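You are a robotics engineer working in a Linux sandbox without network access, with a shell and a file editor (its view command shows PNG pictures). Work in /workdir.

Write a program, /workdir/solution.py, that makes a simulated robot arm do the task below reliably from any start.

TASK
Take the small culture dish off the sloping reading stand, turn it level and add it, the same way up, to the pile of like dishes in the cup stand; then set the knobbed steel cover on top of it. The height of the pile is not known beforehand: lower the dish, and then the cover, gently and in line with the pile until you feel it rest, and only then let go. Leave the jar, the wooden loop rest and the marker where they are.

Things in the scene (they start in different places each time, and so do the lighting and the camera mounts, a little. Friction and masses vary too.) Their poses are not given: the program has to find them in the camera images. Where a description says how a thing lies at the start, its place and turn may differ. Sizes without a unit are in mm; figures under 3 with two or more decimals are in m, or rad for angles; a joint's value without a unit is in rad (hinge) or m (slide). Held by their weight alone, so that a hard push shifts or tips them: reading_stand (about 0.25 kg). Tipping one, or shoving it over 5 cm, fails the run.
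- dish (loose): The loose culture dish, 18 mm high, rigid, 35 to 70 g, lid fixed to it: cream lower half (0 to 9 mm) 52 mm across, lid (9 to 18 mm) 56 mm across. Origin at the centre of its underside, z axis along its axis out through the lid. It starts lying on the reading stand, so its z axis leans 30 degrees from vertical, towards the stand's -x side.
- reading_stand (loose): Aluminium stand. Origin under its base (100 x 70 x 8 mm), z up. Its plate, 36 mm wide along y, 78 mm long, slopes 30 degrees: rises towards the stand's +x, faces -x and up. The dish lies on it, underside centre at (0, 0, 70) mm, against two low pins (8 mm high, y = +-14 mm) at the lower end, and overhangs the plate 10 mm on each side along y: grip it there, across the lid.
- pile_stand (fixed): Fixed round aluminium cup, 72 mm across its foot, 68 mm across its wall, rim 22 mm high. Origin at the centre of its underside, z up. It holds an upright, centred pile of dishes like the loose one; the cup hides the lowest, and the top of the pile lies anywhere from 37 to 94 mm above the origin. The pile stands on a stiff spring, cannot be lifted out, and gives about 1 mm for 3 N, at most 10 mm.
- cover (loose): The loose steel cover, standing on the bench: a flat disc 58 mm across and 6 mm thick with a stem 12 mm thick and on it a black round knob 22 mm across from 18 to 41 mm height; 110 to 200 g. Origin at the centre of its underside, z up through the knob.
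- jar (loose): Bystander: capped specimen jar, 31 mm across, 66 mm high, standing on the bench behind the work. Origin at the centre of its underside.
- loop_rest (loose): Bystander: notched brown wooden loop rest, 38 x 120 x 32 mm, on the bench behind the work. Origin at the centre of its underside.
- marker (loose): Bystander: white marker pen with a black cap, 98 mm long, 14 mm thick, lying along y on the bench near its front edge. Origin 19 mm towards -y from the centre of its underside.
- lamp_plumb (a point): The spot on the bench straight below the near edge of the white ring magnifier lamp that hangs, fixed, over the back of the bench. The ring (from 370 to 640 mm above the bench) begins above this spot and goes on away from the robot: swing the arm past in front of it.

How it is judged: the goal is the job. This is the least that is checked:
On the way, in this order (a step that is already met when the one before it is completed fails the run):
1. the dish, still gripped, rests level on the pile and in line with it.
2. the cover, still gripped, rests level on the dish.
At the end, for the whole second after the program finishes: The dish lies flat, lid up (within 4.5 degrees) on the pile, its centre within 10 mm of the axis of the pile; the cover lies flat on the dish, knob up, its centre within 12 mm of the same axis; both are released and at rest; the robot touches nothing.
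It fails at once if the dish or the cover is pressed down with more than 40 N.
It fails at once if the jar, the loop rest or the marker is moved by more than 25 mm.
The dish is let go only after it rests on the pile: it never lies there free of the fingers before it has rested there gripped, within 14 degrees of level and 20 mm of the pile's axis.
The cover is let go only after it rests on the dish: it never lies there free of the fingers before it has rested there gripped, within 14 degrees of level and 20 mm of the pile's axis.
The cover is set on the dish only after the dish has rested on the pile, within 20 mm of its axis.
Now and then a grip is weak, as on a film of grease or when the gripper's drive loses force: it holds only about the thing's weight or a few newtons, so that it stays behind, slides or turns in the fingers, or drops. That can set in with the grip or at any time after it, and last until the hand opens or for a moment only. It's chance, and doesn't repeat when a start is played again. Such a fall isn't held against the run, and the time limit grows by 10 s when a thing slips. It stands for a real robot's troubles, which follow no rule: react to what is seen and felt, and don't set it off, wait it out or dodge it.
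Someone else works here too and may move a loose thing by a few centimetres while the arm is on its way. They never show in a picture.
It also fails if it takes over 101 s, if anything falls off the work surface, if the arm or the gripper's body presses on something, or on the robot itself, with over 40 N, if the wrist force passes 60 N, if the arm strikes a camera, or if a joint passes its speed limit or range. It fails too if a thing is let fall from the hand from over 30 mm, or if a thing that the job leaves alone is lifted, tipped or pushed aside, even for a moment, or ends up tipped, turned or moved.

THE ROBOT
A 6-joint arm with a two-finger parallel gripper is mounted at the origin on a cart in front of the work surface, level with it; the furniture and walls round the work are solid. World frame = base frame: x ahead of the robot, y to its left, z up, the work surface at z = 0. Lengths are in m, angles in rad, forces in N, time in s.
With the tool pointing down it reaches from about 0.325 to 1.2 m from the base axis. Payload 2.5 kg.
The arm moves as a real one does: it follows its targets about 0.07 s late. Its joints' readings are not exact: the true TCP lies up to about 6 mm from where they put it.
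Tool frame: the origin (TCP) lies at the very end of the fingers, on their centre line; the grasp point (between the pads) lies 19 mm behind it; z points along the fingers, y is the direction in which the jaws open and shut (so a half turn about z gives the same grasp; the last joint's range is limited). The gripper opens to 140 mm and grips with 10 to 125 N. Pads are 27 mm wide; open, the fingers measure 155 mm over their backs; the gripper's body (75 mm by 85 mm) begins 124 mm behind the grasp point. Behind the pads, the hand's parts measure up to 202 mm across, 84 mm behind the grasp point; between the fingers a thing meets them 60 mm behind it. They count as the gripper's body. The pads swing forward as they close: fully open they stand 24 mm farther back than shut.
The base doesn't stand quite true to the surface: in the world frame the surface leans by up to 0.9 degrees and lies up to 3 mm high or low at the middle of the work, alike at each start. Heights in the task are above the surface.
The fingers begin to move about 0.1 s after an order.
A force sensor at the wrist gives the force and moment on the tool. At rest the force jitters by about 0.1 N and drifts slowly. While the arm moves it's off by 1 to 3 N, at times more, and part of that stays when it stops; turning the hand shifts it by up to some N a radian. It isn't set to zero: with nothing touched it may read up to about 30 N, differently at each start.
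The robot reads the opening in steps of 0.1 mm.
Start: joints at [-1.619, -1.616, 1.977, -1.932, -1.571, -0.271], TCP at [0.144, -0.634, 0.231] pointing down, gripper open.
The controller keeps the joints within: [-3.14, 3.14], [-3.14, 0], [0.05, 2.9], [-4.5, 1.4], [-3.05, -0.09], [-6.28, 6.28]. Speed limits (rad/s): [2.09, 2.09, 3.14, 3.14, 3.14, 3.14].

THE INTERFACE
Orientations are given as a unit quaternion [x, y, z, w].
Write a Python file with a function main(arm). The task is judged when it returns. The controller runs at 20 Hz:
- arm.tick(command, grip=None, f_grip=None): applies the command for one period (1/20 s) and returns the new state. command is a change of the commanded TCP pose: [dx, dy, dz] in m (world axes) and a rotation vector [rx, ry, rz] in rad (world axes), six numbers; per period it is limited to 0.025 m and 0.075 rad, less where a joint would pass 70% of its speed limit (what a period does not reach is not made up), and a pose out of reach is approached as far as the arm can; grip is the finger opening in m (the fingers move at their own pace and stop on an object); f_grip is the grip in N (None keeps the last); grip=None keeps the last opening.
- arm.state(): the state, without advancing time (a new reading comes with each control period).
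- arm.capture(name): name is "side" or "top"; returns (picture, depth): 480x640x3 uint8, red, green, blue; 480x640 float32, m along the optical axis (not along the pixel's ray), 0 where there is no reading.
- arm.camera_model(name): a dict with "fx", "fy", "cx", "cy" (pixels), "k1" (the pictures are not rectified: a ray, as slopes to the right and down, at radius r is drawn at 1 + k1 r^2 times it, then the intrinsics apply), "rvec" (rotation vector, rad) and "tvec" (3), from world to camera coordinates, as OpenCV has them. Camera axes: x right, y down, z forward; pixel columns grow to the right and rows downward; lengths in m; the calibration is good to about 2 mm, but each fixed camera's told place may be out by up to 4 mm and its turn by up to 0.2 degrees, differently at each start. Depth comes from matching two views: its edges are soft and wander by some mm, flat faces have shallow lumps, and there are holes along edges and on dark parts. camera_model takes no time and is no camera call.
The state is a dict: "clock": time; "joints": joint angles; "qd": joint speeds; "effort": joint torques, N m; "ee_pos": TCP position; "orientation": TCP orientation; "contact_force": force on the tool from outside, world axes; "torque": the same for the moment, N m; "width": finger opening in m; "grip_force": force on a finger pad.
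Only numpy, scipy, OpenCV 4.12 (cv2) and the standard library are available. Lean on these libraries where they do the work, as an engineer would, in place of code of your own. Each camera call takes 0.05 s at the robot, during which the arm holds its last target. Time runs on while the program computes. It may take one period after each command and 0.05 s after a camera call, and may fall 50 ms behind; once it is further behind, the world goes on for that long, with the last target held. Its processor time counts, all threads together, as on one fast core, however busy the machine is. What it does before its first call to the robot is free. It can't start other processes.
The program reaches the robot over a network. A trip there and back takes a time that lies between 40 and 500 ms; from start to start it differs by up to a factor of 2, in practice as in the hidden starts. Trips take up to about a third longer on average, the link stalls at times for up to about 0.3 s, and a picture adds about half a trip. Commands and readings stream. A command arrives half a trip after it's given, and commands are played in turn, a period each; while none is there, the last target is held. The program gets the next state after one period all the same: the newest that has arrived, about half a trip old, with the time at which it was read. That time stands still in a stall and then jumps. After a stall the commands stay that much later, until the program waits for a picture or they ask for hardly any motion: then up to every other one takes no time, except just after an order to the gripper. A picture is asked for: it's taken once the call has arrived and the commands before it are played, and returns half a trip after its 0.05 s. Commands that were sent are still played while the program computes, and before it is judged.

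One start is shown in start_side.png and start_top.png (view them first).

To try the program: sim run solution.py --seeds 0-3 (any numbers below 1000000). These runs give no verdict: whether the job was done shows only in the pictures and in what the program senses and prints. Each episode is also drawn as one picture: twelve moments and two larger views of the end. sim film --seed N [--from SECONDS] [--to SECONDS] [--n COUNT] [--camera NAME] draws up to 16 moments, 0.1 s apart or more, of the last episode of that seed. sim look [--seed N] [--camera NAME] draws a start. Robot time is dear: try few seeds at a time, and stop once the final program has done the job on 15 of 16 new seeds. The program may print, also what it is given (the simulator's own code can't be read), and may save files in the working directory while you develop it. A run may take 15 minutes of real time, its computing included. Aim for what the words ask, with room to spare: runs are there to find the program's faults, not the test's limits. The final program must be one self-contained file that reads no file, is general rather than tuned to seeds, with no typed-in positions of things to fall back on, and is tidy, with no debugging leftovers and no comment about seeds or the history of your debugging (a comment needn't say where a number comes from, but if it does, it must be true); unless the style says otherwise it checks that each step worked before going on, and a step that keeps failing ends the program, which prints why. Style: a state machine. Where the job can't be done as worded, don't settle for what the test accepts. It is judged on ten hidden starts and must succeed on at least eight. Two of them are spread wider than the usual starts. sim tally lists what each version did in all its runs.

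View /workdir/start_side.png

View /workdir/start_top.png

```bash
cd /workdir; ls -la; sim --help; sim run --help; sim film --help; sim look --help; nproc; python3 -c "import cv2, scipy, numpy; print(cv2.__version__, scipy.__version__, numpy.__version__)"
```

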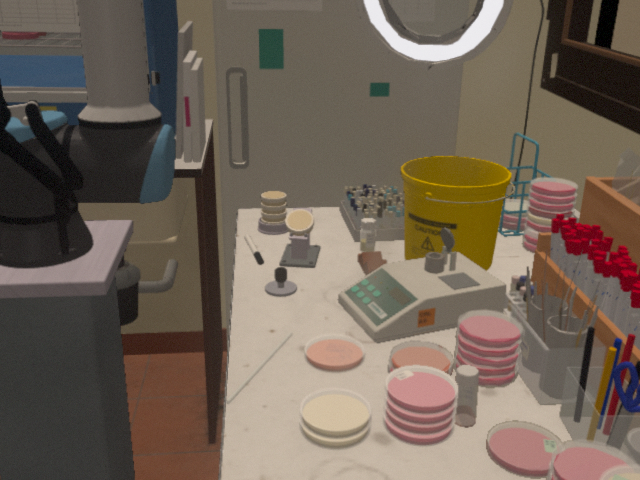

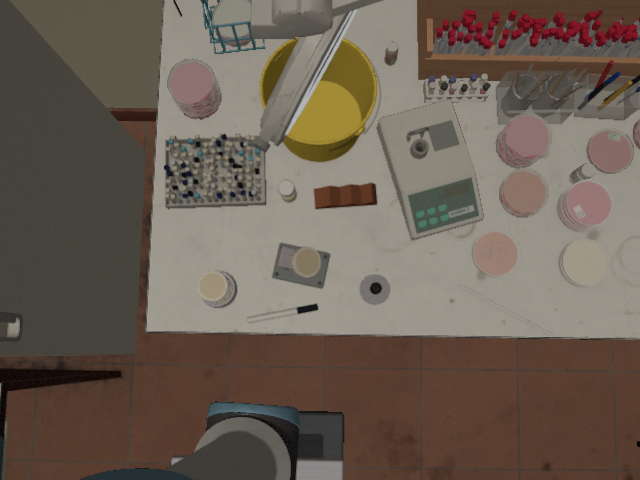

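```text
total 876
drwxr-xr-x  3 agent agent   4096 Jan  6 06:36 .
drwxr-xr-x 23 root  root    4096 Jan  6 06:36 ..
drwxr-xr-x  2 agent agent   4096 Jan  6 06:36 pics
-rw-r--r--  1 agent agent 473401 Jan  1  1970 start_side.png
-rw-r--r--  1 agent agent 405675 Jan  1  1970 start_top.png
usage: sim [-h] {run,look,film,tally} ...

positional arguments:
  {run,look,film,tally}

options:
  -h, --help            show this help message and exit
usage: sim run [-h] [--seeds SEEDS] [--film] program

positional arguments:
  program

options:
  -h, --help     show this help message and exit
  --seeds SEEDS
  --film
usage: sim film [-h] [--seed SEED] [--from START] [--to STOP] [--n N]
                [--camera CAMERA]

options:
  -h, --help       show this help message and exit
  --seed SEED
  --from START
  --to STOP
  --n N
  --camera CAMERA
usage: sim look [-h] [--seed SEED] [--camera CAMERA]

options:
  -h, --help       show this help message and exit
  --seed SEED
  --camera CAMERA
4
4.12.0 1.16.1 2.3.5
```

```bash
cd /workdir; mkdir -p data; cat > grab.py <<'E'
import numpy as np, pickle, time, os
def main(arm):
    d={'state':arm.state()}
    print(d['state'])
    for n in ('side','top'):
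        d[n+'_m']=arm.camera_model(n)
        d[n]=[arm.capture(n) for i in range(3)]
        print(n,d[n+'_m'], arm.state()['clock'])
    for i in range(10):
        s=arm.tick([0]*6); print(s['clock'],s['contact_force'])
    pickle.dump(d,open('/workdir/data/g_%d.pkl'%time.time_ns(),'wb'))
E
sim run grab.py --seeds 0-0; ls data pics; sim look --seed 1; sim look --seed 2 --camera top
```

```text
seed 0: ran (4.24 s)
  peaks (forces smoothed over 0.04 s; joint_speed as a share of its limit): {'wrist_N': 0.03, 'joint_speed': 0.0}
  printed:
    {'clock': 0.0, 'joints': array([-1.61901779, -1.6163097 ,  1.97743401, -1.93189322, -1.57079881,
           -0.27104631]), 'qd': array([ 1.61055567e-03, -1.04966425e-03, -3.54948833e-03, -8.32762940e-04,
           -3.35861933e-03, -3.66943181e-05]), 'effort': array([-1.42893052e-01, -3.94133196e+01, -4.47697449e+01, -4.29126251e+00,
            1.76790176e-02,  5.88486927e-03]), 'ee_pos': array([ 0.14360886, -0.63392989,  0.23119663]), 'orientation': array([ 7.81340360e-01, -6.24105153e-01, -9.03638282e-06, -1.03809630e-05]), 'contact_force': array([ 2.88946077,  5.5489282 , -9.29416001]), 'torque': array([ 0.19330792, -0.0077833 ,  0.05593085]), 'grip_force': 0.0, 'width': 0.139944}
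    side {'fx': 706.3256928477512, 'fy': 706.3256928477512, 'cx': 317.8145374692611, 'cy': 233.6832089766339, 'k1': 0.07398453729216953, 'rvec': array([ 1.92119492, -0.12280185,  0.05008566]), 'tvec': array([-0.53578037,  0.06055118,  1.40698069])} 1.05
    top {'fx': 720.6201702362489, 'fy': 720.6201702362489, 'cx': 321.93265607470505, 'cy': 240.9512297056735, 'k1': -0.04044461109320181, 'rvec': array([ 2.15287741, -2.14524627,  0.1345743 ]), 'tvec': array([-0.10691383,  0.54804692,  1.31700571])} 2.1917
    2.225 [ 2.86473961  5.66676997 -9.25732195]
    2.2667 [ 2.90398944  5.5004568  -9.24873047]
    2.3333 [ 3.00016849  5.72272295 -9.3397544 ]
    2.3917 [ 3.00221645  5.56189418 -9.46640905]
    2.4333 [ 2.85544613  5.54542587 -9.30786999]
    2.4833 [ 2.88102309  5.51262607 -9.29076219]
    2.5 [ 2.87628089  5.57716273 -9.17189482]
    2.55 [ 2.92601861  5.53599049 -9.41851537]
    2.625 [ 2.98139378  5.44952501 -9.33826119]
    2.6667 [ 2.89454998  5.59041672 -9.31323558]
seed 0 drawn, picture: /workdir/pics/film_1_0.png
1 run
data:
g_1799217457325651831.pkl

pics:
film_1_0.png
picture: /workdir/pics/look_1.png
picture: /workdir/pics/look_2.png
```

```bash
cd /workdir; sim run grab.py --seeds 1-11 | grep -E "^seed|top|side" | cut -c1-260; ls data
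```

View /workdir/pics/film_1_0.png

```text
seed 1: ran (4.38 s, 0.19 s of it while the program computed)
    side {'fx': 706.3256928477512, 'fy': 706.3256928477512, 'cx': 317.8145374692611, 'cy': 233.6832089766339, 'k1': 0.07398453729216953, 'rvec': array([ 1.9553145 , -0.10101722,  0.04761083]), 'tvec': array([-0.53638719,  0.02946561,  1.41693905])} 1.175
    top {'fx': 720.6201702362489, 'fy': 720.6201702362489, 'cx': 321.93265607470505, 'cy': 240.9512297056735, 'k1': -0.04044461109320181, 'rvec': array([ 2.14339158, -2.18555751,  0.11400355]), 'tvec': array([-0.11476692,  0.51981549,  1.32629125])} 2.325
seed 2: ran (4.2 s, 0.16 s of it while the program computed)
    side {'fx': 706.3256928477512, 'fy': 706.3256928477512, 'cx': 317.8145374692611, 'cy': 233.6832089766339, 'k1': 0.07398453729216953, 'rvec': array([ 1.91994634, -0.11172185,  0.04751593]), 'tvec': array([-0.54772484,  0.076865  ,  1.41602349])} 1.1
    top {'fx': 720.6201702362489, 'fy': 720.6201702362489, 'cx': 321.93265607470505, 'cy': 240.9512297056735, 'k1': -0.04044461109320181, 'rvec': array([ 2.11644864, -2.18083229,  0.122592  ]), 'tvec': array([-0.10158795,  0.53538383,  1.34534343])} 2.1583
seed 3: ran (4.48 s)
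    side {'fx': 706.3256928477512, 'fy': 706.3256928477512, 'cx': 317.8145374692611, 'cy': 233.6832089766339, 'k1': 0.07398453729216953, 'rvec': array([ 1.9396163 , -0.08374975,  0.08836945]), 'tvec': array([-0.5491372 ,  0.02462534,  1.41257705])} 1.15
    top {'fx': 720.6201702362489, 'fy': 720.6201702362489, 'cx': 321.93265607470505, 'cy': 240.9512297056735, 'k1': -0.04044461109320181, 'rvec': array([ 2.14078556, -2.16968621,  0.10926192]), 'tvec': array([-0.10903632,  0.5316189 ,  1.34557658])} 2.4083
seed 4: ran (3.95 s)
    side {'fx': 706.3256928477512, 'fy': 706.3256928477512, 'cx': 317.8145374692611, 'cy': 233.6832089766339, 'k1': 0.07398453729216953, 'rvec': array([ 1.93785275, -0.08778337,  0.08472675]), 'tvec': array([-0.55507887,  0.04301925,  1.40500829])} 0.875
    top {'fx': 720.6201702362489, 'fy': 720.6201702362489, 'cx': 321.93265607470505, 'cy': 240.9512297056735, 'k1': -0.04044461109320181, 'rvec': array([ 2.11539144, -2.18267042,  0.14209167]), 'tvec': array([-0.10795491,  0.55897714,  1.30857462])} 1.9333
seed 5: ran (5.27 s)
    side {'fx': 706.3256928477512, 'fy': 706.3256928477512, 'cx': 317.8145374692611, 'cy': 233.6832089766339, 'k1': 0.07398453729216953, 'rvec': array([ 1.92401143, -0.09576824,  0.03195185]), 'tvec': array([-0.5304924 ,  0.0585912 ,  1.42443413])} 1.5333
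    top {'fx': 720.6201702362489, 'fy': 720.6201702362489, 'cx': 321.93265607470505, 'cy': 240.9512297056735, 'k1': -0.04044461109320181, 'rvec': array([ 2.12386375, -2.16553314,  0.14447048]), 'tvec': array([-0.10980014,  0.54250773,  1.34031597])} 3.0833
seed 6: ran (5.0 s)
    side {'fx': 706.3256928477512, 'fy': 706.3256928477512, 'cx': 317.8145374692611, 'cy': 233.6832089766339, 'k1': 0.07398453729216953, 'rvec': array([ 1.93596426, -0.09710411,  0.06732432]), 'tvec': array([-0.54089727,  0.04713364,  1.42326495])} 1.4833
    top {'fx': 720.6201702362489, 'fy': 720.6201702362489, 'cx': 321.93265607470505, 'cy': 240.9512297056735, 'k1': -0.04044461109320181, 'rvec': array([ 2.17499955, -2.12533135,  0.11969865]), 'tvec': array([-0.13747767,  0.52309757,  1.34501696])} 2.9
seed 7: ran (4.3 s)
    side {'fx': 706.3256928477512, 'fy': 706.3256928477512, 'cx': 317.8145374692611, 'cy': 233.6832089766339, 'k1': 0.07398453729216953, 'rvec': array([ 1.91049132, -0.07755085,  0.07697924]), 'tvec': array([-0.53705583,  0.04172006,  1.42431753])} 1.025
    top {'fx': 720.6201702362489, 'fy': 720.6201702362489, 'cx': 321.93265607470505, 'cy': 240.9512297056735, 'k1': -0.04044461109320181, 'rvec': array([ 2.15693391, -2.18798205,  0.14203841]), 'tvec': array([-0.1345541 ,  0.5249857 ,  1.31668075])} 2.2417
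seed 8: ran (3.98 s)
    side {'fx': 706.3256928477512, 'fy': 706.3256928477512, 'cx': 317.8145374692611, 'cy': 233.6832089766339, 'k1': 0.07398453729216953, 'rvec': array([ 1.94511615, -0.11888778,  0.0503886 ]), 'tvec': array([-0.56079394,  0.04402058,  1.40230602])} 0.9583
    top {'fx': 720.6201702362489, 'fy': 720.6201702362489, 'cx': 321.93265607470505, 'cy': 240.9512297056735, 'k1': -0.04044461109320181, 'rvec': array([ 2.11986206, -2.17730394,  0.15963152]), 'tvec': array([-0.11436344,  0.54517254,  1.3269009 ])} 1.95
seed 9: ran (4.34 s, 0.12 s of it while the program computed)
    side {'fx': 706.3256928477512, 'fy': 706.3256928477512, 'cx': 317.8145374692611, 'cy': 233.6832089766339, 'k1': 0.07398453729216953, 'rvec': array([ 1.92492697, -0.07925388,  0.07287949]), 'tvec': array([-0.55033998,  0.0379394 ,  1.42978494])} 1.125
    top {'fx': 720.6201702362489, 'fy': 720.6201702362489, 'cx': 321.93265607470505, 'cy': 240.9512297056735, 'k1': -0.04044461109320181, 'rvec': array([ 2.14726531, -2.1260892 ,  0.12989406]), 'tvec': array([-0.10808113,  0.53697008,  1.33891021])} 2.2667
seed 10: ran (4.47 s)
    side {'fx': 706.3256928477512, 'fy': 706.3256928477512, 'cx': 317.8145374692611, 'cy': 233.6832089766339, 'k1': 0.07398453729216953, 'rvec': array([ 1.92077598, -0.06079061,  0.07311195]), 'tvec': array([-0.53163596,  0.04226991,  1.39528004])} 1.125
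    top {'fx': 720.6201702362489, 'fy': 720.6201702362489, 'cx': 321.93265607470505, 'cy': 240.9512297056735, 'k1': -0.04044461109320181, 'rvec': array([ 2.12723384, -2.18896384,  0.14032403]), 'tvec': array([-0.12373841,  0.53657069,  1.3471333 ])} 2.375
seed 11: ran (3.75 s, 0.05 s of it while the program computed)
    side {'fx': 706.3256928477512, 'fy': 706.3256928477512, 'cx': 317.8145374692611, 'cy': 233.6832089766339, 'k1': 0.07398453729216953, 'rvec': array([ 1.90955483, -0.08021143,  0.07346643]), 'tvec': array([-0.53647694,  0.0608353 ,  1.41150917])} 0.8333
    top {'fx': 720.6201702362489, 'fy': 720.6201702362489, 'cx': 321.93265607470505, 'cy': 240.9512297056735, 'k1': -0.04044461109320181, 'rvec': array([ 2.14788084, -2.12901292,  0.15091935]), 'tvec': array([-0.12023112,  0.55009546,  1.30462555])} 1.7583
seed 1 drawn, picture: /workdir/pics/film_12_1.png
seed 2 drawn, picture: /workdir/pics/film_12_2.png
seed 3 drawn, picture: /workdir/pics/film_12_3.png
seed 4 drawn, picture: /workdir/pics/film_12_4.png
seed 5 drawn, picture: /workdir/pics/film_12_5.png
seed 6 drawn, picture: /workdir/pics/film_12_6.png
seed 7 drawn, picture: /workdir/pics/film_12_7.png
seed 8 drawn, picture: /workdir/pics/film_12_8.png
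seed 9 drawn, picture: /workdir/pics/film_12_9.png
seed 10 drawn, picture: /workdir/pics/film_12_10.png
seed 11 drawn, picture: /workdir/pics/film_12_11.png
g_1799217457325651831.pkl
g_1799217546552290091.pkl
g_1799217550960070610.pkl
g_1799217556386791511.pkl
g_1799217558733828895.pkl
g_1799217573582879984.pkl
g_1799217578814972601.pkl
g_1799217591864335055.pkl
g_1799217592554807399.pkl
g_1799217602663751735.pkl
g_1799217608840956191.pkl
g_1799217611678437386.pkl
```

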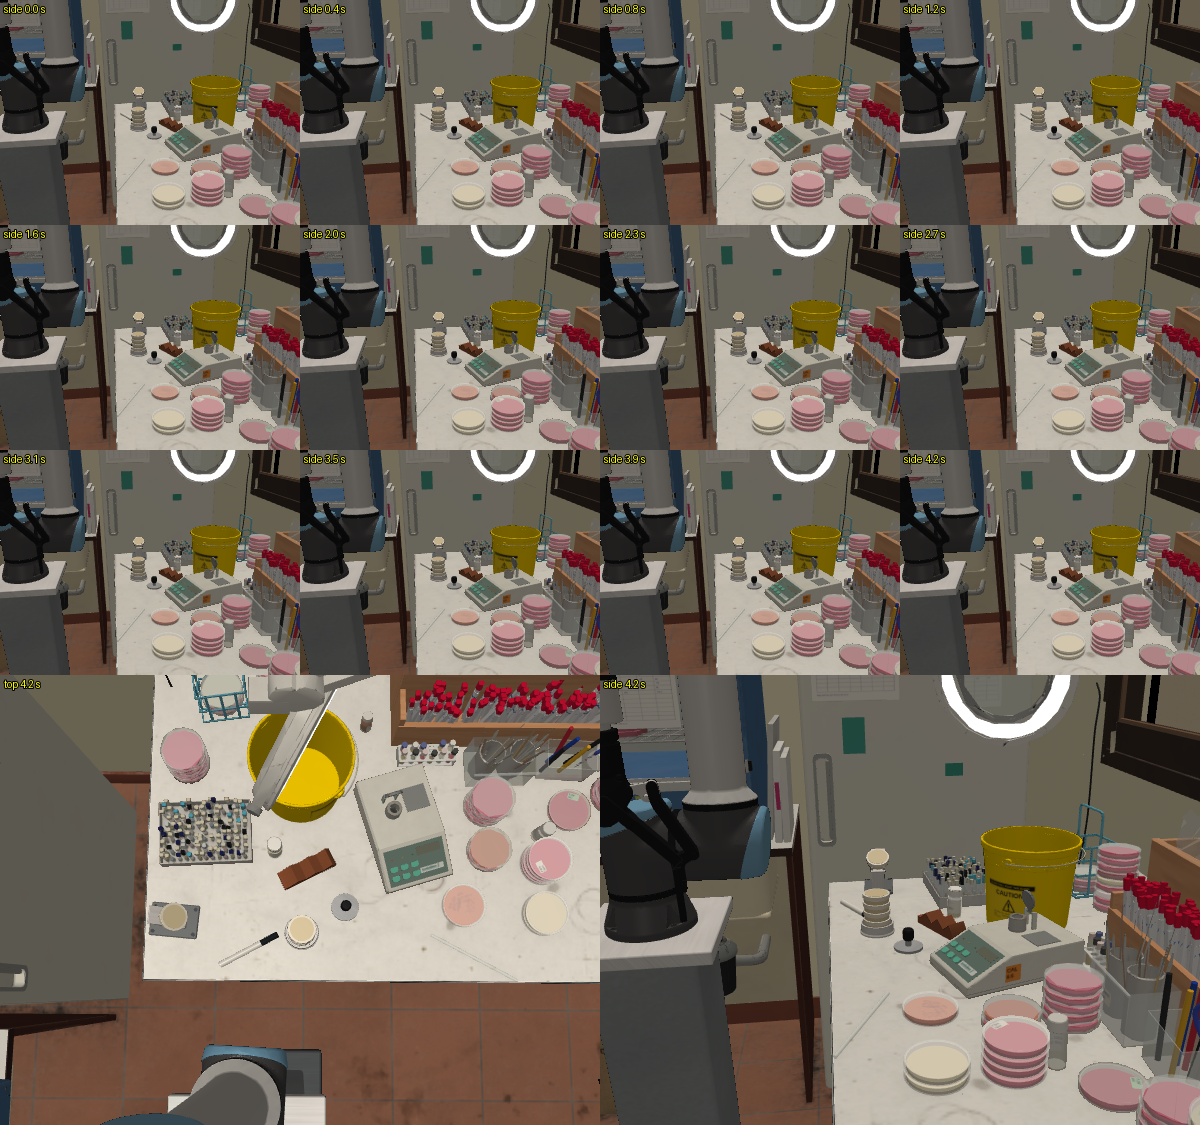

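```bash
cd /workdir; cat > dv.py <<'E'
import numpy as np, pickle, glob, cv2
def load():
    return [pickle.load(open(f,'rb')) for f in sorted(glob.glob('data/g_*.pkl'))]
def cloud(m,depth):
    K=np.array([[m['fx'],0,m['cx']],[0,m['fy'],m['cy']],[0,0,1]])
    u,v=np.meshgrid(np.arange(640.),np.arange(480.))
    r=cv2.undistortPoints(np.stack([u,v],-1).reshape(-1,1,2),K,np.array([m['k1'],0,0,0])).reshape(480,640,2)
    R=cv2.Rodrigues(m['rvec'])[0]
    P=np.dstack([r,np.ones((480,640))])*depth[...,None]
    return (P-m['tvec'])@R
E
cat > v1.py <<'E'
from dv import *
D=load()
ims=[];hs=[];ss=[]
for d in D:
    im,de=d['top'][0]
    P=cloud(d['top_m'],de)
    ims.append(cv2.resize(im[160:360,130:450,::-1],None,fx=1.5,fy=1.5,interpolation=cv2.INTER_CUBIC))
    h=cv2.applyColorMap(np.clip((P[...,2]+.01)/.12*255,0,255).astype('u1'),cv2.COLORMAP_TURBO);h[de==0]=0
    hs.append(cv2.resize(h[160:360,130:450],None,fx=1.5,fy=1.5,interpolation=cv2.INTER_NEAREST))
    ss.append(cv2.resize(d['side'][0][0][160:320,200:400,::-1],None,fx=2,fy=2,interpolation=cv2.INTER_CUBIC))
    for n in ('top','side'):
        m=d[n+'_m'];print(n,-cv2.Rodrigues(m['rvec'])[0].T@m['tvec'],end=' ')
    print()
g=lambda a,n:np.vstack([np.hstack(a[i:i+n]) for i in range(0,len(a),n)])
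cv2.imwrite('a.png',g(ims,3));cv2.imwrite('b.png',g(hs,3));cv2.imwrite('c.png',g(ss,4))
E
python3 v1.py
```

View /workdir/a.png

View /workdir/b.png

View /workdir/c.png

```text
top [ 0.36925751 -0.11576196  1.37714854] side [ 0.40274952 -1.3512714   0.53120631] 
top [ 0.3561136  -0.13400456  1.40076079] side [ 0.42486715 -1.3525273   0.54880876] 
top [ 0.37149635 -0.12717895  1.37413393] side [ 0.42036102 -1.34629385  0.55415267] 
top [ 0.37157925 -0.13450981  1.39603721] side [ 0.40246008 -1.355842    0.54520671] 
top [ 0.37296091 -0.1276655   1.37152431] side [ 0.41042279 -1.34433444  0.55527429] 
top [ 0.34583506 -0.1280359   1.4024345 ] side [ 0.4333617  -1.35530657  0.53778195] 
top [ 0.35459273 -0.14642146  1.39800806] side [ 0.40629304 -1.35920624  0.55494046] 
top [ 0.3727039  -0.11584683  1.36931892] side [ 0.40459691 -1.3715953   0.52333319] 
top [ 0.34608378 -0.12025092  1.39166226] side [ 0.43103381 -1.3412711   0.54597759] 
top [ 0.34138542 -0.13404708  1.39935211] side [ 0.42088453 -1.37127642  0.53949576] 
top [ 0.3596382  -0.13095493  1.40410063] side [ 0.41751644 -1.33272841  0.52985371] 
top [ 0.34906517 -0.12954464  1.37130596] side [ 0.40731467 -1.35379872  0.53403219]
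```

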